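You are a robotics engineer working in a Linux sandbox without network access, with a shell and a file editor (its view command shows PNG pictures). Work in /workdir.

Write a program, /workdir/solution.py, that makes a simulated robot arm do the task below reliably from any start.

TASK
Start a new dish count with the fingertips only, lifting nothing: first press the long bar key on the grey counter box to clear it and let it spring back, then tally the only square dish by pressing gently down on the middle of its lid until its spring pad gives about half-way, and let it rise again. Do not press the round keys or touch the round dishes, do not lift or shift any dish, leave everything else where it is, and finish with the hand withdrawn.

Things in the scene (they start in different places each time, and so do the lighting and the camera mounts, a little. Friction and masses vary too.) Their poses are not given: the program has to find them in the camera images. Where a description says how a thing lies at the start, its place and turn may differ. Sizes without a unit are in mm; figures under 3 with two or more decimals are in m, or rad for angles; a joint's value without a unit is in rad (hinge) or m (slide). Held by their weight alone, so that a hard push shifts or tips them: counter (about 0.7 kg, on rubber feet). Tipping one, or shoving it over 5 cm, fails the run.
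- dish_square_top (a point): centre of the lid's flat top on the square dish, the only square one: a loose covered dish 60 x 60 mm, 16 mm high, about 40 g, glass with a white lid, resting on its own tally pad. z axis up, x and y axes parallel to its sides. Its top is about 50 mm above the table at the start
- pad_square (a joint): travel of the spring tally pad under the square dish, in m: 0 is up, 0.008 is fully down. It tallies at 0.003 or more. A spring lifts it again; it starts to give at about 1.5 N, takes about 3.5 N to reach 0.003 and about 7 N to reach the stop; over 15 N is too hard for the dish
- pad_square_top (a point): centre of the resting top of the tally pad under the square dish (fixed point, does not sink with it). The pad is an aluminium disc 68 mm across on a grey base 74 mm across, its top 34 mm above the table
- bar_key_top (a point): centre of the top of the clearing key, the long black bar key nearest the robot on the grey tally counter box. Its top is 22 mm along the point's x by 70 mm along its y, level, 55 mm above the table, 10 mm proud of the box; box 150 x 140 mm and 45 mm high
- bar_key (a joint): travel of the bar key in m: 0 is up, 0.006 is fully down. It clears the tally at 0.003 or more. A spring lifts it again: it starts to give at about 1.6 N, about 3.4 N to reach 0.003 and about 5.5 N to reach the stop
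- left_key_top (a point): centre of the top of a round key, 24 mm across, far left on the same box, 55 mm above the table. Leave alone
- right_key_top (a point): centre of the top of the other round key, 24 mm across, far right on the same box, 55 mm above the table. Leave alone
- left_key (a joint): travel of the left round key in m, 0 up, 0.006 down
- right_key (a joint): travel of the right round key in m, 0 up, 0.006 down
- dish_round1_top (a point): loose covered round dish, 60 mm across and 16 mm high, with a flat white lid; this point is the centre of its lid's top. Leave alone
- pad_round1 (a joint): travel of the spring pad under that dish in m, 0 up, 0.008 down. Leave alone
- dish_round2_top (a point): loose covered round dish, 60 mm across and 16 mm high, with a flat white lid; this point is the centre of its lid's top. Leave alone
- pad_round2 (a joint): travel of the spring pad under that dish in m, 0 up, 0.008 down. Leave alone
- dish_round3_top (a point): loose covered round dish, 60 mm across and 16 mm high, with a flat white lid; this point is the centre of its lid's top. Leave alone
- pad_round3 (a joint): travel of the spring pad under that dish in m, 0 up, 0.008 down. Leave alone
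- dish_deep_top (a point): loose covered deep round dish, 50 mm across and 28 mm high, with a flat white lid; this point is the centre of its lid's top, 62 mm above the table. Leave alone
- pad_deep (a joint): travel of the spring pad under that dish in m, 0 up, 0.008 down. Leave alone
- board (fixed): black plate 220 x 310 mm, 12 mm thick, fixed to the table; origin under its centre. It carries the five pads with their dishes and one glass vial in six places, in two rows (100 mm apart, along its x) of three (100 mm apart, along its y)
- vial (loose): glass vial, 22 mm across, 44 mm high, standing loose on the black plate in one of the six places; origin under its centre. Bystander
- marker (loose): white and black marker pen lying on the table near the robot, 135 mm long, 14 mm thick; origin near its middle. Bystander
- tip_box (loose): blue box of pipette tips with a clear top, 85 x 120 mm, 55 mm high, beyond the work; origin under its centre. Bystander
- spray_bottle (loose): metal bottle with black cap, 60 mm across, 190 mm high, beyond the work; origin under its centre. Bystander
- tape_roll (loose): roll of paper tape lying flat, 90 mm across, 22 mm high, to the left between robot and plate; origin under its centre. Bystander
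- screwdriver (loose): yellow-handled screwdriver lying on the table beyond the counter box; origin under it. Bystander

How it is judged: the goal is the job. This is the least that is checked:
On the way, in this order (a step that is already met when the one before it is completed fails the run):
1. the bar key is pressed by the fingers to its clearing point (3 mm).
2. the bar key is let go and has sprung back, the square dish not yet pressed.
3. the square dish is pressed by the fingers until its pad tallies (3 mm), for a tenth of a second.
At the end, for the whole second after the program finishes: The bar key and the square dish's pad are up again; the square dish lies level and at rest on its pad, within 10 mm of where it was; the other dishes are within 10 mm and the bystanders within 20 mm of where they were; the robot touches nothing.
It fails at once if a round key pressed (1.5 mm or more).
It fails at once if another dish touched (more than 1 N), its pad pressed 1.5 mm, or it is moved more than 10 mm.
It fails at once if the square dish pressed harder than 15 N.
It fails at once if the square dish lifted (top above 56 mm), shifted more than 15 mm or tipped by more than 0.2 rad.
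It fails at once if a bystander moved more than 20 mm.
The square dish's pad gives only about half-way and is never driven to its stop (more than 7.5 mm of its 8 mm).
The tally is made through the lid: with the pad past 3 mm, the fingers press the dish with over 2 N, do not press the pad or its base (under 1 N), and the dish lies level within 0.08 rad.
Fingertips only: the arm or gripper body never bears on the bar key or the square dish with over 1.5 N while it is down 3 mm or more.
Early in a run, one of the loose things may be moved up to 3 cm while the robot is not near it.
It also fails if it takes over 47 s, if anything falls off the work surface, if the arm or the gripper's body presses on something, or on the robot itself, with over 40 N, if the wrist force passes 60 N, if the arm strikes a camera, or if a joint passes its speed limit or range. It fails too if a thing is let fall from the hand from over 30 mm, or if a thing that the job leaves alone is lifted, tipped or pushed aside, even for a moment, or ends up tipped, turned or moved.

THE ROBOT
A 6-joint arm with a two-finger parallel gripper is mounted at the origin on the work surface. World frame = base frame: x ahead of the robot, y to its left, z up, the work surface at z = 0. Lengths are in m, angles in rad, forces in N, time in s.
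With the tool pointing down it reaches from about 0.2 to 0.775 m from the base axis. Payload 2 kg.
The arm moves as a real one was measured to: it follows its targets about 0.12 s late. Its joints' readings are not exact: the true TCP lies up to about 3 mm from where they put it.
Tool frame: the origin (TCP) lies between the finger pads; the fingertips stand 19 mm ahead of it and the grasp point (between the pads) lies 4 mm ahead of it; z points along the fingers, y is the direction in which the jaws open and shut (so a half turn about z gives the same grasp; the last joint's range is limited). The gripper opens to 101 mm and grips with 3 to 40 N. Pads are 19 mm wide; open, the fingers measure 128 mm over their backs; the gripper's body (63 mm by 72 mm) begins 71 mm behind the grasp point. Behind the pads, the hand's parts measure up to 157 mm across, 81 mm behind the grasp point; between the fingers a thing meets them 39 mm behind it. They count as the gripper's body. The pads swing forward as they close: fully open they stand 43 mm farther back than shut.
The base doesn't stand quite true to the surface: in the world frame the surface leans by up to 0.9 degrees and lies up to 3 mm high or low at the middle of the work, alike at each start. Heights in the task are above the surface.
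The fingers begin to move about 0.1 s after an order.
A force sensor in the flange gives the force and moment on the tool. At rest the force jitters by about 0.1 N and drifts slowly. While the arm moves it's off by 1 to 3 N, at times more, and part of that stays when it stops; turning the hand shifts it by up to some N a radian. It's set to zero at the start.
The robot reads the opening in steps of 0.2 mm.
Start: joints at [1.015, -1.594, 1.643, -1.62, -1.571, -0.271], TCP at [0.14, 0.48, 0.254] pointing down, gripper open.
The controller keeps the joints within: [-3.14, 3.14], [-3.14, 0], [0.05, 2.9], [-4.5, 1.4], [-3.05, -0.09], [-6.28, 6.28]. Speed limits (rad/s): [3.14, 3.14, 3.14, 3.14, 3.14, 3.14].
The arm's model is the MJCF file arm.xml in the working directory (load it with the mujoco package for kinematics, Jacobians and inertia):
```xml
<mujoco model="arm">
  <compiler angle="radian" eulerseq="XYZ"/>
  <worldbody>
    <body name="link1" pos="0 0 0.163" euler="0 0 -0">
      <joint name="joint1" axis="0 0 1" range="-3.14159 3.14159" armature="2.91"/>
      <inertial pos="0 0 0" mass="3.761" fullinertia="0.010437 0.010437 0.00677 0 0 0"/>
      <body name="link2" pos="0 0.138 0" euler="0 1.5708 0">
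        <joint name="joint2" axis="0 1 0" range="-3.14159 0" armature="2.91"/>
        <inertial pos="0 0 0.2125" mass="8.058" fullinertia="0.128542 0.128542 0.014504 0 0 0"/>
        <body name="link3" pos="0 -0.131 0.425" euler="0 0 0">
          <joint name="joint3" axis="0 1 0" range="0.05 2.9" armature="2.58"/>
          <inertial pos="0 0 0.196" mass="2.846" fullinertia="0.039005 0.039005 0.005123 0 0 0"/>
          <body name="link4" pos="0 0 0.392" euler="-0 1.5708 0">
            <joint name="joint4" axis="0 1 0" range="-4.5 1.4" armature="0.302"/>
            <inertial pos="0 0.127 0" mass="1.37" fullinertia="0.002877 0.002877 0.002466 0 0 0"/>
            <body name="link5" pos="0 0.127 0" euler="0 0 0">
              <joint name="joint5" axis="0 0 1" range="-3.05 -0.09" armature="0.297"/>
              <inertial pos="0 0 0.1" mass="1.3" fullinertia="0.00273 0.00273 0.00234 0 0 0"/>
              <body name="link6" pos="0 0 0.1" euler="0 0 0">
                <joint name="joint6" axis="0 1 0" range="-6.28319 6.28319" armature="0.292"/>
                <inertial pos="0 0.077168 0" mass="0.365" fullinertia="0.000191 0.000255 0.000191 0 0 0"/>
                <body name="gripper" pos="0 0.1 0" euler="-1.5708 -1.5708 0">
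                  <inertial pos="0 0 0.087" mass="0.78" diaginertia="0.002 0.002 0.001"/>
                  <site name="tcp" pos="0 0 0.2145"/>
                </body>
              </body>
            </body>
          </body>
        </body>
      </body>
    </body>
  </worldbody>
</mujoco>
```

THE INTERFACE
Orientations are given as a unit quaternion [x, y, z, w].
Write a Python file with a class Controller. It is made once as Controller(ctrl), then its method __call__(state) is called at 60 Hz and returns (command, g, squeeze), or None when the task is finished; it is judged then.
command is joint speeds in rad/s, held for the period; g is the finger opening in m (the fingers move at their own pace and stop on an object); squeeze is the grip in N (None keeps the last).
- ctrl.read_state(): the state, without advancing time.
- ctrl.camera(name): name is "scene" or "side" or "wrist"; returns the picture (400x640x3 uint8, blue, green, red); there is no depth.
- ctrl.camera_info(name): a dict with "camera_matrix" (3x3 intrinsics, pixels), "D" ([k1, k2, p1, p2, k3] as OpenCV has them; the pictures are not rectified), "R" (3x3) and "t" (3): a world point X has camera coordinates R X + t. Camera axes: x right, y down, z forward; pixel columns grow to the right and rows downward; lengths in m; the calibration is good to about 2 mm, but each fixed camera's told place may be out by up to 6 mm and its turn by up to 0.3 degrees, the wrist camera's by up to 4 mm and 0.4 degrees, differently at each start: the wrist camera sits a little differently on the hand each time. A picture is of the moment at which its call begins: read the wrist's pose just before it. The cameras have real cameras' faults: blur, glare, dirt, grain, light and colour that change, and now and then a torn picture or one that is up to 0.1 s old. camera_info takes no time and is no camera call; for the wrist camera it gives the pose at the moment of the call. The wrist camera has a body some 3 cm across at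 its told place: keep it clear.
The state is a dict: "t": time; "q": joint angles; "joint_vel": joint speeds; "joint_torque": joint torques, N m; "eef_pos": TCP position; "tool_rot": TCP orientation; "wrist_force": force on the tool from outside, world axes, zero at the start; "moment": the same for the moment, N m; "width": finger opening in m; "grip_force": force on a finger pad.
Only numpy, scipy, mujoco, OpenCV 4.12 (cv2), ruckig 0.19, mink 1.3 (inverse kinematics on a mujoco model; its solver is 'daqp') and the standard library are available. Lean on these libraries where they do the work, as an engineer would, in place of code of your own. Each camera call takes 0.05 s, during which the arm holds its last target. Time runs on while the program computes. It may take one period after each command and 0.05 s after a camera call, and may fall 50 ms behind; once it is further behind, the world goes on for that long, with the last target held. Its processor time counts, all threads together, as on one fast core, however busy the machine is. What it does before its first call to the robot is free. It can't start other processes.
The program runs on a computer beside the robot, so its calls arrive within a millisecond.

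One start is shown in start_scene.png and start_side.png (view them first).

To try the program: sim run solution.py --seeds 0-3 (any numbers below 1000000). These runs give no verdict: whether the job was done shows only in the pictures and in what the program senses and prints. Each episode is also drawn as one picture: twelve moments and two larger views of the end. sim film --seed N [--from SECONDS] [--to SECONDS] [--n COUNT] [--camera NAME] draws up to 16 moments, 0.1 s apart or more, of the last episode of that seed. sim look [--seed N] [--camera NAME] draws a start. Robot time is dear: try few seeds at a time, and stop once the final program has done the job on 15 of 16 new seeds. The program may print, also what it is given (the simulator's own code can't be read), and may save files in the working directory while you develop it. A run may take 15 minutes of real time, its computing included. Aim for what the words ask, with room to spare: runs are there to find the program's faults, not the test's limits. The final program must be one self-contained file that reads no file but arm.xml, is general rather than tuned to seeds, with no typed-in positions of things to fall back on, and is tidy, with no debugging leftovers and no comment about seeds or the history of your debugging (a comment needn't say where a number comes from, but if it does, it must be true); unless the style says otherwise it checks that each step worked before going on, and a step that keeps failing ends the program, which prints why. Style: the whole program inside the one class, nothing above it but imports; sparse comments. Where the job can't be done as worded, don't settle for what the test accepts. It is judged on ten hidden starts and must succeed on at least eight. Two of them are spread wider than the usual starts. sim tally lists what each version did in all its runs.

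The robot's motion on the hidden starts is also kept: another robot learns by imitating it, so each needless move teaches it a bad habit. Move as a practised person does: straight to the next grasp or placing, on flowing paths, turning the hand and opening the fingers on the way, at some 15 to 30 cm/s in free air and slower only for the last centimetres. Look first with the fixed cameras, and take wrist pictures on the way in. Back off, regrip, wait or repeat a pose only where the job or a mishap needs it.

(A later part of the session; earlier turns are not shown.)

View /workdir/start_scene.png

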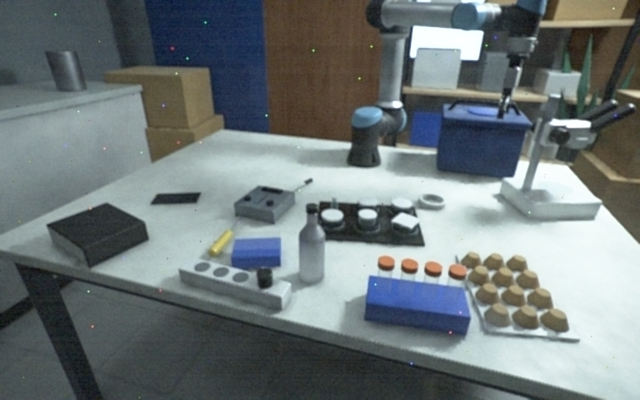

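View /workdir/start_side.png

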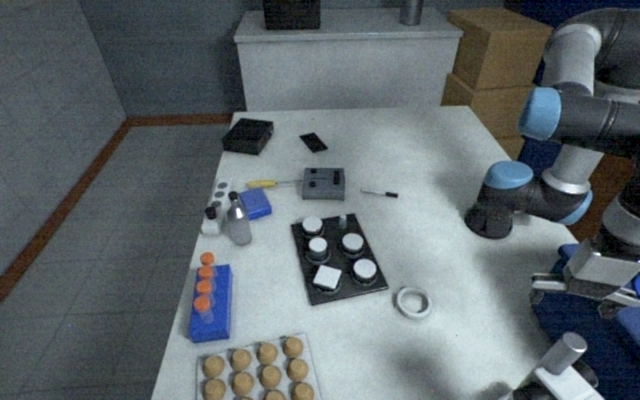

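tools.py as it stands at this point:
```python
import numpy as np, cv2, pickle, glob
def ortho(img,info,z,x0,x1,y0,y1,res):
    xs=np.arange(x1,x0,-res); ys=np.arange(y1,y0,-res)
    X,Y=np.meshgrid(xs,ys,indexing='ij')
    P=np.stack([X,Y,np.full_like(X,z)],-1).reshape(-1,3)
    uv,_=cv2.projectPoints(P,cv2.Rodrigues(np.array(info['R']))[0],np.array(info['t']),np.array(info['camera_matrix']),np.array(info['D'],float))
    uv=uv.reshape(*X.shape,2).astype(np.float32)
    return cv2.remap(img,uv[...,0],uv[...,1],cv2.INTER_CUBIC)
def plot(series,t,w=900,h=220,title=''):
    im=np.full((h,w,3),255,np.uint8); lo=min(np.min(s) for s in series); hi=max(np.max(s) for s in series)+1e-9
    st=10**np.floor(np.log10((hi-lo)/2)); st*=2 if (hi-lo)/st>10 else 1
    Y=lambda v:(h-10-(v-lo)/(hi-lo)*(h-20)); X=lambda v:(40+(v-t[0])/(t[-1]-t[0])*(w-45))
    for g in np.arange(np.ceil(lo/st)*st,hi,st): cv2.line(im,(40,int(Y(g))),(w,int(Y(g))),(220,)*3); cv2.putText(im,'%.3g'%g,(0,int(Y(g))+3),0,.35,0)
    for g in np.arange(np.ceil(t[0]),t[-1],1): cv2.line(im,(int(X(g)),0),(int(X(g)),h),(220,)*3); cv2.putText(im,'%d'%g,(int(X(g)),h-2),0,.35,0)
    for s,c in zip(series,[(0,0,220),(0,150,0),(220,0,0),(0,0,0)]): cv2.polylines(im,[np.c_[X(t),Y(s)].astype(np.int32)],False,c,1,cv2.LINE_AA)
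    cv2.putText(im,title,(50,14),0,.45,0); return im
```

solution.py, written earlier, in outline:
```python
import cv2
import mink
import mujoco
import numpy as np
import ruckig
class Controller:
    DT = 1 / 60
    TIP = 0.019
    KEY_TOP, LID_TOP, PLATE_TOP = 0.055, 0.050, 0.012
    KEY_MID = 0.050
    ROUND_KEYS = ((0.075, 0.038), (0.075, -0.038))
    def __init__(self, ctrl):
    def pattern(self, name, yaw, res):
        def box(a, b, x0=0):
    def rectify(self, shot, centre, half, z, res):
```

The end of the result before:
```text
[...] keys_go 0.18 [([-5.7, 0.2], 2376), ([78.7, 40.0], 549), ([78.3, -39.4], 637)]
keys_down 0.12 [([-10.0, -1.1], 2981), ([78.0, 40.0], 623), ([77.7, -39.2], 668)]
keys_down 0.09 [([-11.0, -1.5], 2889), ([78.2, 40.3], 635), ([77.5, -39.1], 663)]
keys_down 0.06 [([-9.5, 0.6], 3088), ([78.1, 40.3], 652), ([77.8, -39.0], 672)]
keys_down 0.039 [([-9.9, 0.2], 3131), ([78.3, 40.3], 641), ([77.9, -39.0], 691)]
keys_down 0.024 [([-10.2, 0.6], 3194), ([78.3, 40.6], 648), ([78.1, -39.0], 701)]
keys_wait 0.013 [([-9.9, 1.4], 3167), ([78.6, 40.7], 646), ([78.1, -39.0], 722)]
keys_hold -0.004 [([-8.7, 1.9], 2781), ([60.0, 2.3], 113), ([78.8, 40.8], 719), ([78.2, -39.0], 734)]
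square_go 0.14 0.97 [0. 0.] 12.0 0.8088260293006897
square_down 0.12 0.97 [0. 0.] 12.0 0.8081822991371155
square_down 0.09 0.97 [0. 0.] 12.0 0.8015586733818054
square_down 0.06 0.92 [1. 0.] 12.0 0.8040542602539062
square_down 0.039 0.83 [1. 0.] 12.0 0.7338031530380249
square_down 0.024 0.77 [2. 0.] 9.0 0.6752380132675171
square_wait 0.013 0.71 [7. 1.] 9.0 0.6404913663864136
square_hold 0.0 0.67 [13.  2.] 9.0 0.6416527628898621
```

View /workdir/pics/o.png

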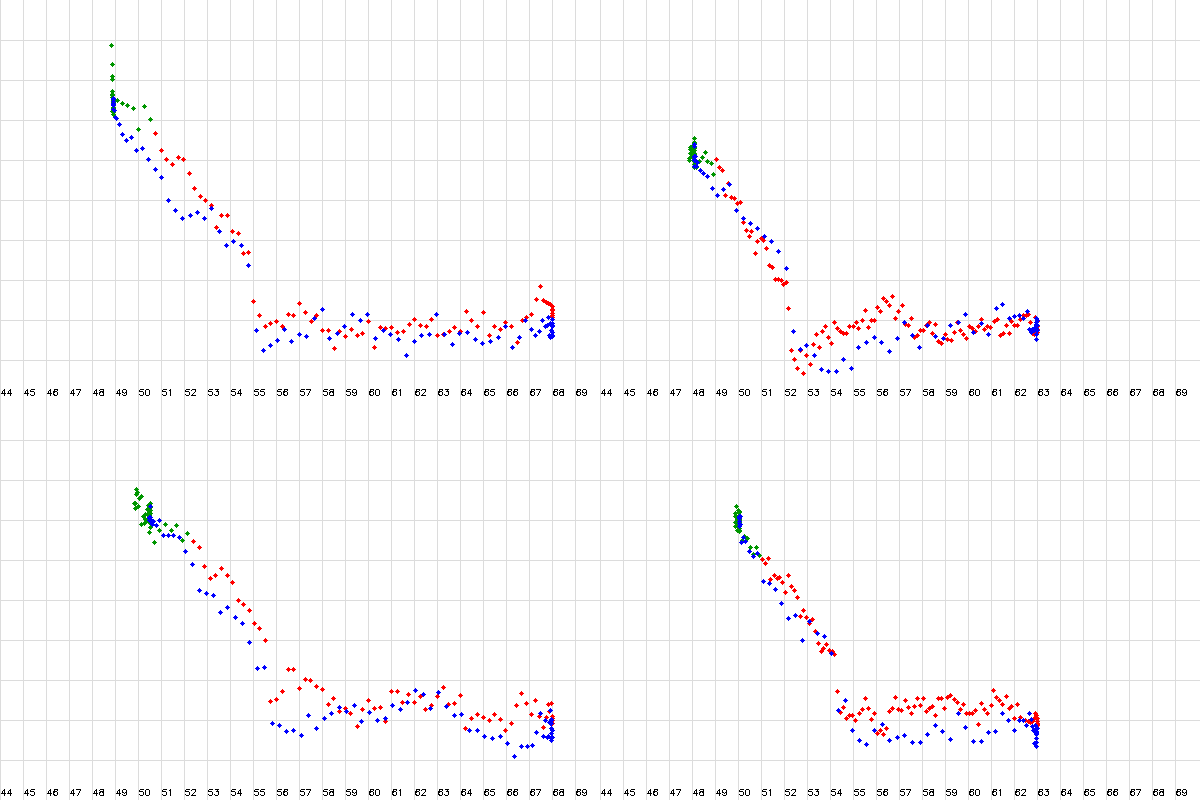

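```bash
cd /workdir; cp solution.py proto.py; cat > solution.py <<'E'
import cv2
import mink
import mujoco
import numpy as np
import ruckig


class Controller:
    """Clears the counter with its bar key, then tallies the square dish, with shut fingertips."""

    DT = 1 / 60
    TIP = 0.019                  # fingertips ahead of the TCP; all heights below are the tips'
    SQUEEZE = 20.0
    ATTEMPTS = 3

    NAMES = {"keys": "bar key", "square": "square dish"}
    TOP = {"keys": 0.055, "square": 0.050}
    STROKE = {"keys": 0.0047, "square": 0.0044}
    TRIP = 0.003
    PRELOAD, STIFFNESS, FORCE_LIMIT = 1.5, 660.0, 8.0

    # Height of the plane in which each pattern is matched, and the pattern's half size.
    PLANE = {"keys": 0.050, "square": 0.050, "round": 0.050, "plate": 0.012}
    HALF = {"keys": 0.080, "square": 0.048, "round": 0.048, "plate": 0.220}
    BAR_OFFSET = 0.042           # bar key and round keys lie this far either side of the pattern's centre
    WORK_CENTRE, WORK_REACH = (0.5, 0.0), (0.28, 0.55)

    SWEEP, RISE, SINK, CREEP, RELEASE = 0.27, 0.20, 0.12, 0.014, 0.03
    CLEAR, CRUISE, OVERVIEW = 0.070, 0.14, 0.22
    HOVER, GAP = 0.033, 0.013    # above the target: hold here until sure of it; feel for it from here
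    ALONG, SHIFT, UP = 0, slice(1, 3), 3

    def __init__(self, ctrl):
        cv2.setNumThreads(1)
        self.ctrl = ctrl
        self.arm = mink.Configuration(mujoco.MjModel.from_xml_path("arm.xml"))
        self.task = mink.FrameTask("tcp", "site", position_cost=1.0, orientation_cost=1.0)

        # Independent axes: way along a straight sweep, visual correction in x and y, height.
        self.planner = ruckig.Ruckig(4, self.DT / 2)
        self.plan, self.planned = ruckig.InputParameter(4), ruckig.OutputParameter(4)
        self.plan.synchronization = ruckig.Synchronization.No
        self.plan.max_acceleration = [0.6, 0.3, 0.3, 0.8]
        self.plan.max_jerk = [3.0, 2.0, 2.0, 6.0]
        self.goal = np.zeros(4)
        self.hurry = 0

        # The force's error is an offset, a wandering part and jitter.
        age = abs(np.subtract.outer(np.arange(300), np.arange(300))) * self.DT
        noise = 5.0 ** 2 + 0.5 ** 2 * np.exp(-age / 0.5) + 0.15 ** 2 * (age == 0)
        self.whiten = np.linalg.inv(np.linalg.cholesky(noise))

        self.found = {}
        self.places, self.plate_score = [], 0.4
        self.script = self.job()

    def __call__(self, state):
        self.state = state
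        self.height = state["eef_pos"][2] - self.TIP
        speeds = next(self.script, None)
        return None if speeds is None else (speeds, 0.0, self.SQUEEZE)

    # ---- The job ----

    def job(self):
        self.arm.update(np.array(self.state["q"]))
        tool = self.arm.get_transform_frame_to_world("tcp", "site")
        x, y, z = tool.translation()
        self.pose = np.array([x, y, tool.rotation().compute_yaw_radians()])
        self.goal[self.UP] = z - self.TIP
        self.plan.current_position = self.goal.tolist()

        missing = self.survey(self.NAMES, ("side", "side", "scene", "side", "scene"))
        if missing:
            print("Stopped: the fixed cameras cannot find the", self.NAMES[missing[0]])
            return
        for name in self.NAMES:
            fault = yield from self.operate(name)
            if fault:
                print(f"Stopped at the {self.NAMES[name]}: {fault}")
                break
        else:
            print("Counter cleared and square dish tallied")
        yield from self.rise(self.CRUISE)

    def operate(self, name):
        """Presses and releases one target; returns the fault if that keeps failing."""
        for attempt in range(self.ATTEMPTS):
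            if attempt:
                print(f"Trying the {self.NAMES[name]} again: {fault}")
                yield from self.rise(self.OVERVIEW)
                self.survey([name], ("wrist", "side", "scene"))
            if not (yield from self.approach(name)):
                fault = "the wrist camera does not confirm it"
                continue
            contact, depth = yield from self.press(name)
            if depth < self.TRIP:
                fault = "it was not felt to give"
                continue
            if (yield from self.release(contact)):
                print(f"{self.NAMES[name]}: pressed {depth * 1000:.1f} mm and sprung back")
                return None
            fault = "it was not felt to spring back"
            if name == "square":  # a second press would count it twice
                break
        return fault

    def approach(self, name):
        """Arcs over to just above the target, correcting the aim from wrist pictures on the way."""
        top = self.TOP[name]
        centre, turn = self.found[name]
        aim = self.press_point(name, centre, turn)
        self.begin_sweep(aim, np.clip(turn, -0.6, 0.6) if name == "keys" else self.pose[2])
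        self.goal[self.UP] = max(self.now[self.UP], self.CRUISE)
        while self.now[self.UP] < self.CLEAR:
            yield self.step(self.RISE)
        self.goal[self.ALONG] = self.length
        yield self.step(self.RISE)

        sightings, sure, sinking, pictures, due = [], False, False, 0, 0.0
        while self.now[self.UP] > top + self.GAP:
            left = self.planned.trajectory.independent_min_durations[self.ALONG] - self.planned.time
            sinking = sinking or left < (self.now[self.UP] - top - self.HOVER) / self.SINK + 0.1
            on_line = left < 0.3 and np.linalg.norm((self.goal - self.now)[self.SHIFT]) < 0.008
            if sure and on_line:
                self.goal[self.UP] = top + self.GAP - 0.0002
                yield self.step(self.SINK, end_speed=-self.CREEP)
                continue
            if sinking:
                self.goal[self.UP] = top + self.HOVER
            speed = self.SINK if sinking else self.RISE
            ready = left <= 0 or self.in_view(centre, self.TOP[name], self.ctrl.camera_info("wrist"))
            if sure or left > 1.0 or self.state["t"] < due or not ready:
                yield self.step(speed)
                continue
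            if pictures == 8:
                return False
            pictures, due = pictures + 1, self.state["t"] + 0.3
            shot = yield from self.shoot_moving(speed)
            seen = self.sight(shot, name, centre, turn)
            if seen:
                # A picture may be old or torn: trust a place only once two pictures agree on it.
                centre, turn = seen
                point = self.press_point(name, centre, turn)
                agreeing = [p for p in sightings if np.linalg.norm(p - point) < 0.005]
                sightings.append(point)
                sure = bool(agreeing) and left < 0.55
                self.goal[self.SHIFT] = np.mean(agreeing[-1:] + [point], axis=0) - aim
        return True

    def press(self, name):
        """Creeps down, feels the contact and goes one stroke past it; returns contact height and depth."""
        stroke, floor = self.STROKE[name], self.TOP[name] - 0.010
        heights, forces, held = [], [], 0
        while len(heights) < len(self.whiten):
            heights.append(self.height)
            forces.append(self.state["wrist_force"][2])
            contact = self.contact_height(heights, forces)
            blocked = forces[-1] - np.median(forces[:20]) > self.FORCE_LIMIT
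            if contact is None:
                if blocked or self.height < floor + 0.0005:
                    break
                self.goal[self.UP], held = floor, 0
            else:
                depth = contact - self.height
                held += depth > stroke - 0.0007
                if blocked or held * self.DT > 0.25:
                    return contact, depth
                self.goal[self.UP] = contact - stroke
            yield self.step(self.CREEP)
        return None, 0.0

    def release(self, contact):
        """Eases off; true if the spring followed the fingertips all the way up."""
        heights, forces = [], []
        self.goal[self.UP] = self.CRUISE
        while self.height < contact + 0.002:
            yield self.step(self.RELEASE)
            heights.append(self.height)
            forces.append(self.state["wrist_force"][2])
        parting = self.contact_height(heights, forces)
        return parting is not None and parting > contact - 0.0015

    def contact_height(self, heights, forces):
        """Fits the preloaded spring's step and ramp to the force; None if there is no spring in it."""
        z, force = np.array(heights), np.array(forces)
        if np.ptp(z) < 0.001:
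            return None
        levels = np.unique(np.round(z, 4))[:-1] + 0.00005
        depth = levels - z[:, None]
        model = (depth > 0) * (self.PRELOAD + self.STIFFNESS * depth)
        whiten = self.whiten[:len(z), :len(z)]
        white = whiten @ model
        evidence = (whiten @ force) @ white - 0.5 * (white ** 2).sum(axis=0)
        best, deepest = evidence.argmax(), np.argsort(z)[:3]
        load = force[deepest].mean() - np.median(force[z > levels[best]])
        if evidence[best] > 5 and load > 0.5 * model[deepest, best].mean():
            return levels[best]
        return None

    # ---- Motion ----

    @property
    def now(self):
        return np.array(self.plan.current_position)

    def begin_sweep(self, point, yaw):
        self.origin = self.pose.copy()
        self.travel = np.array([*point, yaw]) - self.origin
        self.length = max(np.linalg.norm(self.travel[:2]), 0.2 * abs(self.travel[2]), 1e-3)
        self.goal[:self.UP] = 0.0
        self.plan.current_position = [0.0, 0.0, 0.0, self.now[self.UP]]

    def step(self, vertical_speed, end_speed=0.0):
        """Advances the plan by one period and returns the joint speeds that follow it."""
        self.plan.target_position = self.goal.tolist()
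        self.plan.target_velocity = [0.0, 0.0, 0.0, end_speed]
        self.plan.max_velocity = [self.SWEEP, 0.08, 0.08, vertical_speed]
        for _ in range(3 if self.hurry else 2):
            self.arrived = self.planner.update(self.plan, self.planned) == ruckig.Result.Finished
            self.planned.pass_to_input(self.plan)
        self.hurry = max(self.hurry - 1, 0)
        along, dx, dy, z = self.now
        self.pose = self.origin + self.travel * along / self.length + [dx, dy, 0.0]
        self.task.set_target(mink.SE3.from_rotation_and_translation(
            mink.SO3.from_rpy_radians(np.pi, 0.0, self.pose[2]), np.array([*self.pose[:2], z + self.TIP])))
        speeds = mink.solve_ik(self.arm, [self.task], self.DT, "daqp", damping=1e-6)
        speeds = speeds / max(1.0, abs(speeds).max() / 2.0)
        self.arm.integrate_inplace(speeds, self.DT)
        return speeds

    def rise(self, height):
        self.goal[self.UP] = height
        yield self.step(self.RISE)
        while not self.arrived or abs(self.height - height) > 0.002:
            yield self.step(self.RISE)

    def shoot_moving(self, vertical_speed):
        """A picture holds the target for three periods; making them up around it keeps the arm flowing."""
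        self.hurry = 3
        while self.hurry:
            yield self.step(vertical_speed)
        self.hurry = 3
        return self.shoot("wrist")

    # ---- Vision ----

    def shoot(self, camera):
        info = self.ctrl.camera_info(camera)
        grey = cv2.cvtColor(self.ctrl.camera(camera), cv2.COLOR_BGR2GRAY)
        return cv2.medianBlur(grey, 3).astype(np.float32) if camera == "wrist" else grey.astype(np.float32), info

    def survey(self, names, cameras):
        """Searches the work area, camera by camera; returns the names still not found."""
        missing = list(names)
        for camera in cameras:
            shot = self.shoot(camera)
            if "square" in missing and camera != "wrist":
                self.find_places(shot)
            for name in list(missing):
                seen = self.find_keys(shot) if name == "keys" else self.find_square(shot, self.places, 0.02, 0.002)
                if seen:
                    self.found[name] = seen
                    missing.remove(name)
            if not missing:
                break
        return missing

    def find_keys(self, shot):
        _, centre, turn = self.match(shot, "keys", self.WORK_CENTRE, self.WORK_REACH, range(-84, 85, 12), 0.005)
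        return self.sight(shot, "keys", centre, turn)

    def find_places(self, shot):
        score, centre, turn = self.match(shot, "plate", self.WORK_CENTRE, self.WORK_REACH, range(-90, 90, 6), 0.01)
        if score > self.plate_score:
            c, s = np.cos(turn), np.sin(turn)
            self.plate_score = score
            self.places = [centre + [c * x - s * y, s * x + c * y] for x in (-0.05, 0.05) for y in (-0.1, 0.0, 0.1)]

    def find_square(self, shot, places, reach, res, least=0.5, margin=0.0):
        """The lid, near one of the places, that a square fits better than a disc by the widest margin."""
        seen = None
        for place in places:
            score, centre, turn = self.match(shot, "square", place, reach, range(0, 90, 9), res)
            lead = score - self.match(shot, "round", place, reach, [0], res)[0]
            if score > least and lead > margin:
                seen, margin = (centre, turn), lead
        return seen

    def sight(self, shot, name, centre, turn):
        """Looks closely for the target near where it was last seen."""
        if name == "square":
            return self.find_square(shot, [centre], 0.039, 0.0015, least=0.65, margin=0.04)
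        score, centre, turn = self.match(shot, name, centre, 0.06, np.degrees(turn) + np.arange(-12, 13, 4), 0.002)
        return (centre, turn) if score > 0.6 else None

    def press_point(self, name, centre, turn):
        return centre - (self.BAR_OFFSET if name == "keys" else 0.0) * np.array([np.cos(turn), np.sin(turn)])

    @staticmethod
    def in_view(centre, z, info):
        u, v, w = np.asarray(info["camera_matrix"]) @ (np.asarray(info["R"]) @ [*centre, z] + info["t"])
        return 70 < u / w < 570 and v / w > 70

    def match(self, shot, shape, centre, reach, degrees, res):
        """Best normalised correlation of a pattern with the picture seen from above: score, centre, turn."""
        half = round(self.HALF[shape] / res)
        view, corner = self.rectify(shot, centre, np.add(reach, half * res), self.PLANE[shape], res)
        view -= view.mean()
        best, spread = (-1.0, centre, 0.0), None
        for turn in np.radians(degrees):
            pattern, weight = self.pattern(shape, turn, half, res)
            if spread is None or shape != "square":
                mean = cv2.matchTemplate(view, weight, cv2.TM_CCORR)
                variance = cv2.matchTemplate(view * view, weight, cv2.TM_CCORR) - mean ** 2
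                spread = np.sqrt(np.maximum(variance, 0) + 1)
            _, score, _, (j, i) = cv2.minMaxLoc(cv2.matchTemplate(view, pattern, cv2.TM_CCORR) / spread)
            if score > best[0]:
                best = score, corner + (np.array([i, j]) + half) * res, turn
        return best

    @staticmethod
    def rectify(shot, centre, extent, z, res):
        """Resamples the picture on the plane at height z, rows along x and columns along y."""
        grey, info = shot
        half = np.round(np.broadcast_to(extent, 2) / res).astype(int)
        corner = np.asarray(centre) - half * res
        R, t, K, D = (np.asarray(info[key], float) for key in ("R", "t", "camera_matrix", "D"))
        to_camera = np.column_stack([R[:, 1] * res, R[:, 0] * res, R @ [*corner, z] + t])
        maps = cv2.initUndistortRectifyMap(K, D, np.linalg.inv(to_camera), np.eye(3),
                                           (2 * half[1] + 1, 2 * half[0] + 1), cv2.CV_32FC1)
        return cv2.remap(grey, *maps, cv2.INTER_LINEAR, borderMode=cv2.BORDER_REPLICATE), corner

    def pattern(self, shape, turn, half, res):
        """The shape's light and dark as a normalised kernel, and the weights of the area that counts."""
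        u, v = np.mgrid[-half:half + 1, -half:half + 1] * res
        x, y = np.cos(turn) * u + np.sin(turn) * v, np.cos(turn) * v - np.sin(turn) * u

        def outside(length, width, at=0.0):
            return np.maximum(abs(x - at) - length / 2, abs(y) - width / 2)

        if shape == "keys":
            round_keys = np.hypot(x - self.BAR_OFFSET, abs(y) - 0.040) - 0.012
            light = np.minimum(outside(0.022, 0.070, -self.BAR_OFFSET), round_keys)
            area = outside(0.122, 0.118) < 0
        elif shape == "plate":
            light = outside(0.220, 0.310)
            area = abs(light) < 0.025
        else:
            light = -outside(0.060, 0.060) if shape == "square" else 0.030 - np.hypot(x, y)
            area = np.hypot(u, v) < self.HALF[shape]
        weight = area / area.sum()
        tone = np.clip(light / res, -1, 1)
        tone -= (tone * weight).sum()
        kernel = tone * weight / np.sqrt((tone ** 2 * weight).sum())
        return kernel.astype(np.float32), weight.astype(np.float32)
E
cat > wrap.txt <<'E'


import pickle, time
Base = Controller
class Controller(Base):
    def __init__(s, ctrl):
        Base.__init__(s, ctrl); s.log=[]; s.shots=[]; s.ev=[]; s.tag=''
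    def __call__(s, st):
        t0=time.process_time()
        r=Base.__call__(s, st)
        s.log.append(dict(st, ref=np.r_[s.pose,s.now[3]], goal=s.goal.copy(), tag=s.tag, cpu=time.process_time()-t0, cmd=None if r is None else r[0]))
        if r is None:
            fn='data/r_%d.pkl'%(time.time()*1000%1e9); pickle.dump((s.log,s.shots,s.ev),open(fn,'wb')); print(fn)
        return r
    def shoot(s, cam):
        r=Base.shoot(s,cam); s.shots.append((cam,s.tag,s.state,r[1],r[0].astype(np.uint8))); return r
    def match(s,shot,shape,*a):
        r=Base.match(s,shot,shape,*a); s.ev.append((len(s.shots)-1,shape,r)); return r
    def approach(s,n):
        s.tag=n+'_go'; return (yield from Base.approach(s,n))
    def press(s,n):
        s.tag=n+'_press'; r=yield from Base.press(s,n); s.ev.append((-1,'press',r)); s.tag=n+'_rel'
        if SNAP: s.shoot('wrist')
        return r
    def rise(s,h):
        s.tag='rise'; yield from Base.rise(s,h)
SNAP=True
E
cat > fake.py <<'E'
# kinematic stand-in: lagged arm, modelled springs, recorded side picture, ideal wrist sightings
from tools import *
import solution, mink, mujoco, sys
d=pickle.load(open(sorted(glob.glob('data/s_*'))[int(sys.argv[1])],'rb'))
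class Ctrl:
    def camera_info(s,n):
        if n!='wrist': return d[n]['info']
        T=cfg.get_transform_frame_to_world('tcp','site').as_matrix(); M=M0@T0@np.linalg.inv(T)
        return dict(d[n]['info'],R=M[:3,:3],t=M[:3,3])
    def camera(s,n):
        for _ in range(3): adv(np.zeros(6))
        return d[n]['imgs'][0]
cfg=mink.Configuration(mujoco.MjModel.from_xml_path('arm.xml')); q=d['st']['q'].copy(); cfg.update(q); hist=[q.copy()]*4; f1=q.copy(); P=[]
T0=cfg.get_transform_frame_to_world('tcp','site').as_matrix(); M0=np.eye(4); M0[:3,:3]=d['wrist']['info']['R']; M0[:3,3]=d['wrist']['info']['t']
def adv(v):
    global q,f1
    hist.append(hist[-1]+v/60); f1=f1+.33*(hist[-4]-f1); q=q+.33*(f1-q); cfg.update(q); P.append(cfg.get_transform_frame_to_world('tcp','site').translation())
class C(solution.Controller):
    def sight(s,shot,name,c,t):
        if name not in s.found: return super().sight(shot,name,c,t)
        print('pic',name,len(P)/60,(P[-1]-[*s.found[name][0],.069]).round(3)); return s.found[name][0]+[.02,.02 if name=='keys' else -.005],s.found[name][1]
c=C(Ctrl()); adv(np.zeros(6))
while len(P)<2000:
    p=P[-1]; top=.056 if p[1]<-.12 else .053; dd=top-(p[2]-.019)
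    r=c(dict(t=len(P)/60,q=q,eef_pos=p,wrist_force=np.array([0,0,(dd>0)*(1.5+680*dd)+np.random.randn()*.15])))
    if r is None: break
    adv(r[0])
P=np.array(P); t=np.arange(len(P))/60; V=np.diff(P,axis=0)*60
cv2.imwrite('pics/o.png',np.vstack([plot([np.linalg.norm(V,axis=1),V[:,2]],t[1:]),plot([P[:,2]-.019],t),plot([P[:,2]],-P[:,1]) if 0 else plot(V.T[:2],t[1:])]))
print(t[-1])
E
python fake.py 0
```

View /workdir/pics/o.png

```text
pic keys 3.2333333333333334 [-0.058  0.071  0.106]
pic keys 3.533333333333333 [-0.035  0.032  0.069]
bar key: pressed 4.7 mm and sprung back
pic square 7.65 [-0.011 -0.183  0.09 ]
pic square 7.95 [-0.002 -0.105  0.09 ]
pic square 8.25 [ 0.016 -0.035  0.084]
square dish: pressed 4.4 mm and sprung back
Counter cleared and square dish tallied
11.4
```

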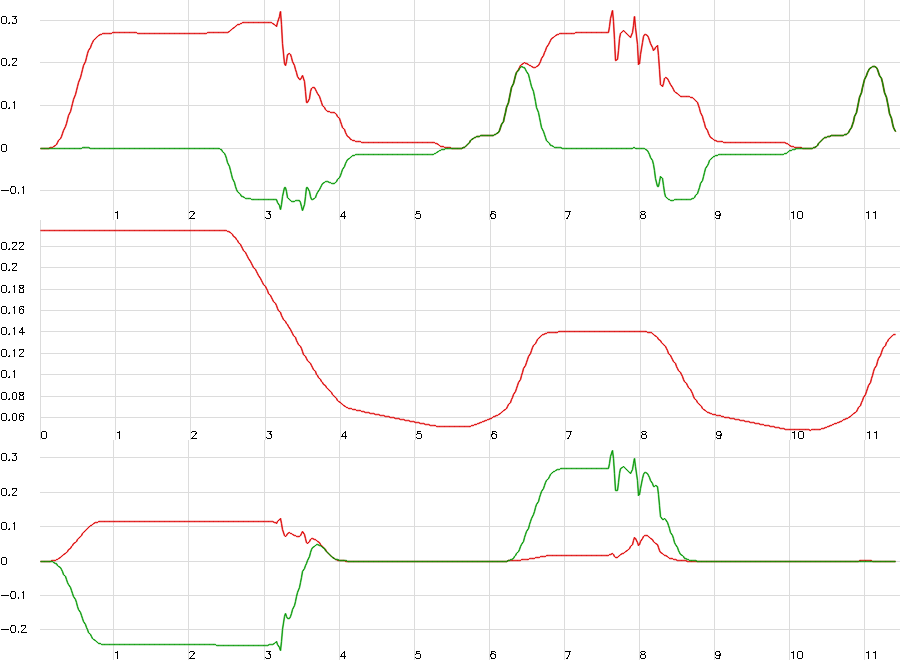

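```bash
cd /workdir; cat > t3.py <<'E'
from tools import *
from scipy.optimize import nnls
np.set_printoptions(precision=2,suppress=True,linewidth=150)
A=[];B=[]
for f in sorted(glob.glob('data/e_*')):
    L,S=pickle.load(open(f,'rb'))
    k=np.round(np.array([l['t'] for l in L])*60).astype(int); N=k[-1]+5
    u=np.zeros(N); y=np.full(N,np.nan); qc=np.array([l['qc'][1] for l in L])
    for i in range(1,len(L)-1): u[k[i+1]-1]=(qc[i]-qc[i-1])*60
    for i in range(len(L)): y[k[i]]=L[i]['joint_vel'][1]
    for n in range(40,k[-1]):
        if np.isfinite(y[n]): A.append(u[n-1:n-26:-1]); B.append(y[n])
h,_=nnls(np.array(A),np.array(B)); print(h,h.sum())
for name,p in dict(none=[0]*3,h3=[1.5]*3+[0]*3+[1.5]*3,h2=[1.75]*2+[0]*3+[1.75]*2,h1=[2.5,0,0,0,2.5],a1=[1.5,2,0,0,0,2,1.5]).items():
    v=np.convolve(np.r_[np.ones(30),p,np.ones(30)],h,'valid'); print(name,v.min().round(2),v.max().round(2))
E
python t3.py; sim film --seed 1 --from 0 --to 3.5 --n 12 --camera side
```

```text
[0.01 0.01 0.08 0.12 0.14 0.14 0.11 0.09 0.08 0.05 0.04 0.04 0.02 0.01 0.02 0.01 0.   0.   0.01 0.   0.   0.   0.   0.   0.  ] 1.000338075328198
none 0.6 1.0
h3 0.79 1.15
h2 0.82 1.13
h1 0.88 1.11
a1 0.85 1.12
picture: /workdir/pics/part_0_1.png
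```

View /workdir/pics/part_0_1.png

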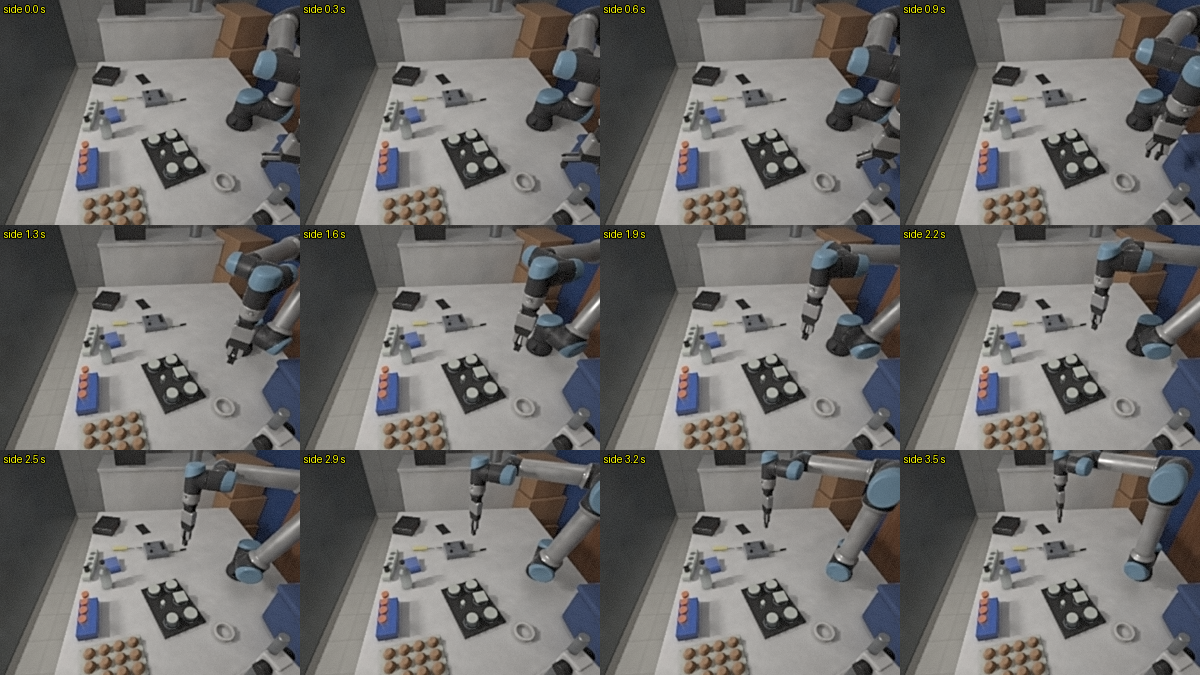

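```bash
cd /workdir; python - <<'E'
s=open('solution.py').read()
def rep(a,b):
    global s
    assert s.count(a)==1,a
    s=s.replace(a,b)
rep("        self.hurry = 0\n","        self.hurry = False\n")
rep("range(3 if self.hurry else 2)","range(5 if self.hurry else 2)")
rep("self.hurry = max(self.hurry - 1, 0)","self.hurry = False")
rep("abs(speeds).max() / 2.0","abs(speeds).max() / 2.5")
rep('''        self.hurry = 3
        while self.hurry:
            yield self.step(vertical_speed)
        self.hurry = 3
        return self.shoot("wrist")''','''        self.hurry = True
        yield self.step(vertical_speed)
        self.hurry = True
        return self.shoot(camera)''')
rep("def shoot_moving(self, vertical_speed)","def shoot_moving(self, camera, vertical_speed)")
rep("shoot_moving(speed)",'shoot_moving("wrist", speed)')
rep("left > 1.0 or","left > 0.75 or")
rep("and v / w > 70","and v / w > 60")
rep('''        sightings, sure,''','''        may_have_moved = name == "keys"
        sightings, sure,''')
rep('''            ready = left''','''            if may_have_moved and 0.75 < left < 1.25:
                may_have_moved = False
                shot = yield from self.shoot_moving("side", speed)
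                centre, turn = self.sight(shot, name, centre, turn) or (centre, turn)
                self.goal[self.SHIFT] = self.press_point(name, centre, turn) - aim
                continue
            ready = left''')
open('solution.py','w').write(s)
E
python fake.py 1
cat > ana.py <<'E'
from tools import *
import sys, solution
C=solution.Controller(None)
np.set_printoptions(precision=1,suppress=True,linewidth=170)
cols=[];W=[]
for f in sys.argv[1:]:
    L,S,E=pickle.load(open(f,'rb'))
    g=lambda k:np.array([l[k] for l in L]); t=g('t');F=g('wrist_force');P=g('eef_pos');z=P[:,2]-.019;tag=g('tag');ref=g('ref')
    print(f,'T %.1f'%t[-1],'cpu',np.sort(g('cpu'))[-3:]*1e3,'gaps',np.sort(np.diff(t))[-3:]*1e3,'t1',t[1])
    for n in ('keys','square'):
        m=tag==n+'_press'
        if not m.any(): continue
        c=ref[m][-1,:2]; o=[]
        for i,sh,(sc,p,a) in [e for e in E if e[1]==n]:
            if n=='square' and S[i][1]=='' and np.linalg.norm(p-c)>.03: continue
            o.append('%s@%.1f %.2f %s'%(S[i][0][:2],S[i][2]['t'],sc,(C.press_point(n,p,a)-c)*1e3))
        con=[e[2] for e in E if e[1]=='press'][n=='square']
        print('  ',n,c*1e3,' | '.join(o)); print('      contact %.1f maxdepth %.1f Fheld %.1f Fmax %.1f xy-off-at-contact %.1f'%(con[0]*1e3,(con[0]-z[np.char.startswith(tag,n)].min())*1e3,F[m,2][-8:].mean()-np.median(F[m,2][:20]),F[m,2].max()-np.median(F[m,2][:20]),1e3*np.linalg.norm(P[m][np.argmax(z[m]<con[0]),:2]-c)))
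    V=np.diff(P,axis=0)/np.diff(t)[:,None]
    im=np.full((170,450,3),255,np.uint8)
    for n,col in (('keys',(0,0,255)),('square',(255,0,0))):
        con=[e[2] for e in E if e[1]=='press']
        if len(con)<2: continue
        con=con[n=='square'][0]; m=np.isin(tag,[n+'_press',n+'_rel'])
        for zz,ff in zip(z[m],F[m,2]): cv2.circle(im,(int(150+(zz-con)*2e4),int(130-20*ff)),1,col,-1)
    cv2.line(im,(150,0),(150,170),0); cv2.line(im,(0,130),(450,130),(150,)*3)
    w=[cv2.cvtColor(cv2.convertScaleAbs(s[4],alpha=110/s[4].mean())[110:280,235:405],8) for s in S if s[1].endswith('_rel')]
    w=(w+[np.zeros((170,170,3),np.uint8)]*2)[:2]
    cols.append(np.hstack([plot([np.linalg.norm(V,axis=1),V[:,2],z[1:]],t[1:],600,170),im]+w))
cv2.imwrite('pics/o.png',np.vstack(cols))
E
cat solution.py wrap.txt > dev.py; sim run dev.py --seeds 2-5 | tee out.txt; python ana.py $(grep -o 'data/r_.*pkl' out.txt)
```

View /workdir/pics/o.png

```text
pic keys 2.5 [-0.141  0.236  0.185]
pic keys 3.0 [-0.076  0.125  0.14 ]
pic keys 3.3 [-0.04   0.059  0.104]
bar key: pressed 4.7 mm and sprung back
pic square 7.7 [ 0.02  -0.123  0.09 ]
pic square 8.0 [ 0.011 -0.048  0.089]
square dish: pressed 4.4 mm and sprung back
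Counter cleared and square dish tallied
11.216666666666667
seed 2: ran (12.72 s)
  peaks (forces smoothed over 0.04 s; joint_speed as a share of its limit): {'wrist_N': 4.75, 'joint_speed': 0.27}
  printed:
    bar key: pressed 4.5 mm and sprung back
    square dish: pressed 4.0 mm and sprung back
    Counter cleared and square dish tallied
    data/r_217021918.pkl
seed 3: ran (12.33 s)
  peaks (forces smoothed over 0.04 s; joint_speed as a share of its limit): {'wrist_N': 4.66, 'joint_speed': 0.29}
  printed:
    bar key: pressed 4.5 mm and sprung back
    square dish: pressed 4.1 mm and sprung back
    Counter cleared and square dish tallied
    data/r_217022341.pkl
seed 4: ran (12.36 s, 0.06 s of it while the program computed)
  peaks (forces smoothed over 0.04 s; joint_speed as a share of its limit): {'wrist_N': 4.71, 'joint_speed': 0.3}
  printed:
    bar key: pressed 4.5 mm and sprung back
    square dish: pressed 4.1 mm and sprung back
    Counter cleared and square dish tallied
    data/r_217021424.pkl
seed 5: ran (17.7 s)
  peaks (forces smoothed over 0.04 s; joint_speed as a share of its limit): {'wrist_N': 4.64, 'joint_speed': 0.27}
  printed:
    Trying the bar key again: it was not felt to give
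    bar key: pressed 4.4 mm and sprung back
    square dish: pressed 4.1 mm and sprung back
    Counter cleared and square dish tallied
    data/r_217042964.pkl
seed 2 drawn, picture: /workdir/pics/film_10_2.png
seed 3 drawn, picture: /workdir/pics/film_10_3.png
seed 4 drawn, picture: /workdir/pics/film_10_4.png
seed 5 drawn, picture: /workdir/pics/film_10_5.png
4 run
data/r_217021918.pkl T 11.4 cpu [ 77.  121.9 212.6] gaps [66.7 66.7 66.7] t1 0.0667
   keys [ 475.4 -228.7] si@0.0 0.92 [ 5.6 -1.6] | si@0.0 0.89 [ 4. -4.] | si@2.4 0.89 [ 8. 14.] | wr@3.1 0.79 [ 0. -0.] | wr@3.4 0.84 [ 0. -0.]
      contact 55.8 maxdepth 4.5 Fheld 4.4 Fmax 4.6 xy-off-at-contact 0.0
   square [521.2 252.9] si@0.0 0.97 [7.5 3.7] | wr@7.9 0.66 [0.  0.7] | wr@8.2 0.83 [ 0.  -0.8]
      contact 54.7 maxdepth 4.1 Fheld 4.0 Fmax 4.5 xy-off-at-contact 0.0
data/r_217022341.pkl T 11.0 cpu [ 57.6  82.6 173.8] gaps [66.7 66.7 66.7] t1 0.0667
   keys [ 458.9 -291.3] si@0.0 0.91 [-20.  15.] | si@0.0 0.88 [-20.  15.] | si@2.5 0.87 [2. 7.] | wr@3.0 0.87 [-0.  1.] | wr@3.3 0.84 [-0. -1.]
      contact 55.2 maxdepth 4.5 Fheld 3.9 Fmax 4.0 xy-off-at-contact 0.0
   square [576.3 -14.9] si@0.0 0.78 [3.  2.2] | wr@7.3 0.95 [0.  0.7] | wr@7.6 0.96 [ 0.  -0.8]
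      contact 52.1 maxdepth 4.1 Fheld 4.9 Fmax 5.1 xy-off-at-contact 0.0
data/r_217021424.pkl T 11.1 cpu [ 92.5  95.8 277.7] gaps [ 66.6  66.7 125. ] t1 0.125
   keys [ 398.9 -222.3] si@0.0 0.91 [ 5. -9.] | si@0.0 0.89 [ 7. -7.] | si@2.3 0.89 [ 7. -7.] | wr@2.8 0.88 [1. 1.] | wr@3.1 0.87 [-1. -1.]
      contact 56.0 maxdepth 4.5 Fheld 4.7 Fmax 4.9 xy-off-at-contact 0.0
   square [437.8 180.9] si@0.0 0.97 [-0.7  1.5] | wr@7.5 0.88 [-0.7 -0. ] | wr@7.8 0.89 [ 0.7 -0. ]
      contact 54.0 maxdepth 4.1 Fheld 4.7 Fmax 4.9 xy-off-at-contact 0.0
data/r_217042964.pkl T 16.4 cpu [114.5 117.  236. ] gaps [66.7 66.7 66.7] t1 0.0667
   keys [ 476.4 -313.8] si@0.0 0.86 [27.5  0.1] | si@0.0 0.89 [25.  1.] | si@2.7 0.89 [25.  1.] | wr@3.2 0.84 [25. -9.] | wr@3.5 0.84 [ 25. -11.] | wr@7.3 0.80 [ 2.5 -4.9] | wr@7.3 0.81 [0. 0.] | wr@7.4 0.81 [0. 0.] | wr@7.7 0.81 [0. 0.]
Traceback (most recent call last):
  File "/workdir/ana.py", line 18, in <module>
    print('  ',n,c*1e3,' | '.join(o)); print('      contact %.1f maxdepth %.1f Fheld %.1f Fmax %.1f xy-off-at-contact %.1f'%(con[0]*1e3,(con[0]-z[np.char.startswith(tag,n)].min())*1e3,F[m,2][-8:].mean()-np.median(F[m,2][:20]),F[m,2].max()-np.median(F[m,2][:20]),1e3*np.linalg.norm(P[m][np.argmax(z[m]<con[0]),:2]-c)))
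                                                                                                                             ~~~~~~^~~~
TypeError: unsupported operand type(s) for *: 'NoneType' and 'float'
```

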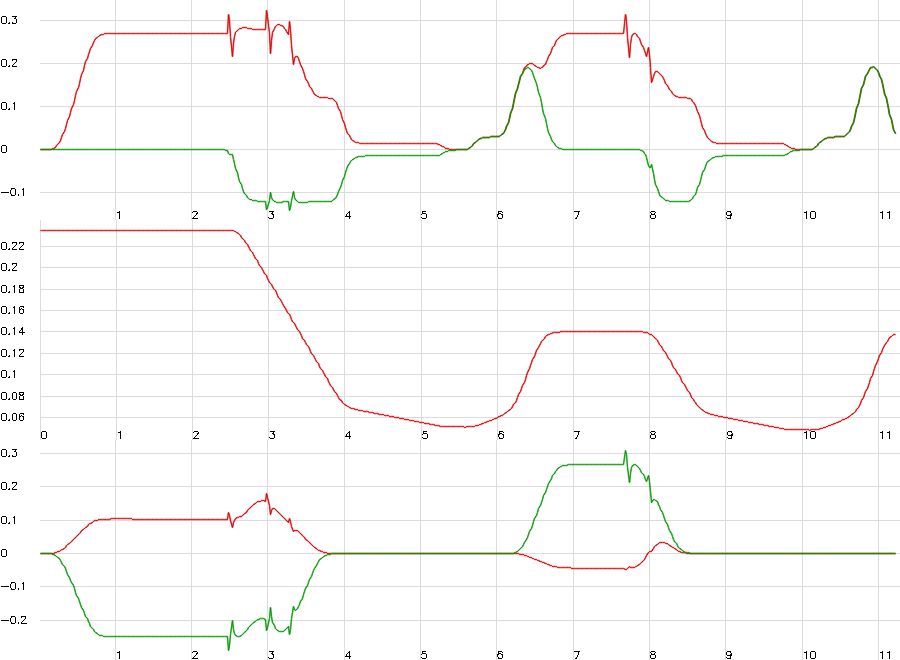

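```bash
cd /workdir; sim film --seed 5 --from 2.6 --to 5.6 --n 16 --camera wrist; python -c "
from tools import *
L,S,E=pickle.load(open('data/r_217042964.pkl','rb'))
for l in L[150:330:8]: print(round(l['t'],2),(l['eef_pos']-[0,0,.019]).round(3),l['wrist_force'].round(1),l['tag'])
L,S,E=pickle.load(open('data/r_217021918.pkl','rb'))
cv2.imwrite('pics/o2.png',np.vstack([cv2.convertScaleAbs(s[4],alpha=110/s[4].mean()) for s in S if s[1]=='square_go']))
"
```

View /workdir/pics/o2.png

```text
picture: /workdir/pics/part_1_5.png
2.55 [ 0.371 -0.026  0.235] [ 1.6 -0.5 -0.1] keys_go
2.68 [ 0.386 -0.059  0.235] [ 2.2 -0.2  1.4] keys_go
2.87 [ 0.407 -0.104  0.232] [ 0.8  0.1 -0.3] keys_go
3.0 [ 0.422 -0.137  0.219] [ 2.6 -2.1  0.7] keys_go
3.13 [ 0.437 -0.17   0.204] [ 1.9 -1.8  1. ] keys_go
3.32 [ 0.457 -0.215  0.182] [ 0.7 -0.8  2.4] keys_go
3.45 [ 0.472 -0.248  0.166] [ 0.6 -1.4  0.1] keys_go
3.63 [ 0.489 -0.291  0.144] [ 1.4 -0.5 -0.7] keys_go
3.77 [ 0.497 -0.312  0.128] [ 3.2 -2.7  0.3] keys_go
3.9 [ 0.5   -0.322  0.111] [ 2.8 -0.5 -1.1] keys_go
4.03 [ 0.501 -0.324  0.096] [ 3.7 -1.6  1. ] keys_go
4.17 [ 0.501 -0.324  0.08 ] [ 2.2 -1.   0.1] keys_go
4.3 [ 0.501 -0.324  0.07 ] [ 1.6 -1.   0.3] keys_press
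4.43 [ 0.501 -0.324  0.067] [ 3.2 -0.8  0.9] keys_press
4.57 [ 0.501 -0.324  0.065] [ 2.8 -0.8  0.8] keys_press
4.7 [ 0.501 -0.324  0.063] [ 2.8 -1.3  0.8] keys_press
4.83 [ 0.501 -0.324  0.061] [ 2.8 -1.   0.1] keys_press
4.97 [ 0.501 -0.324  0.06 ] [ 2.2 -0.4  0.4] keys_press
5.1 [ 0.501 -0.324  0.058] [2.8 0.2 0.3] keys_press
5.23 [ 0.501 -0.324  0.056] [ 2.7 -0.8  0.7] keys_press
5.37 [ 0.501 -0.324  0.054] [ 2.9 -1.   0.1] keys_press
5.5 [ 0.501 -0.324  0.052] [ 3.1 -1.2 -0.1] keys_press
5.63 [ 0.501 -0.324  0.05 ] [ 2.6 -1.7 -0.2] keys_press
```

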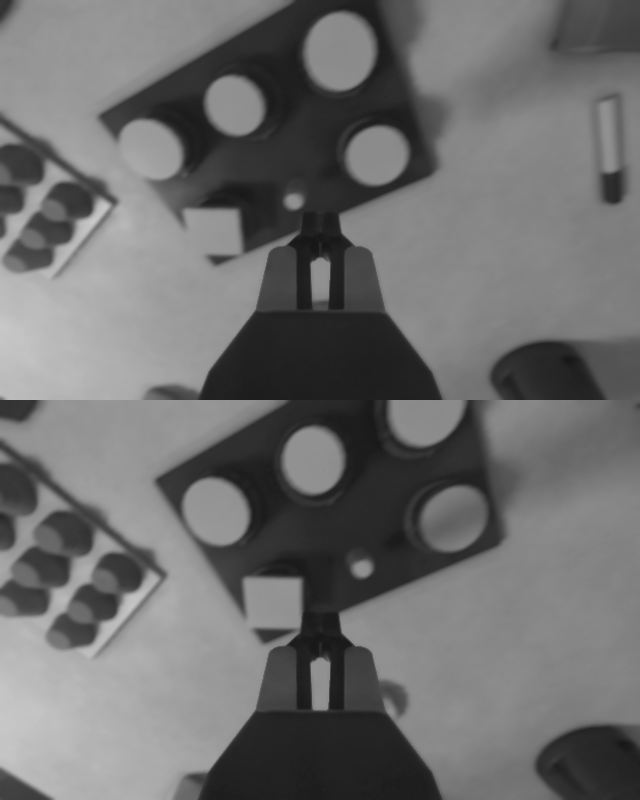

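View /workdir/pics/part_1_5.png

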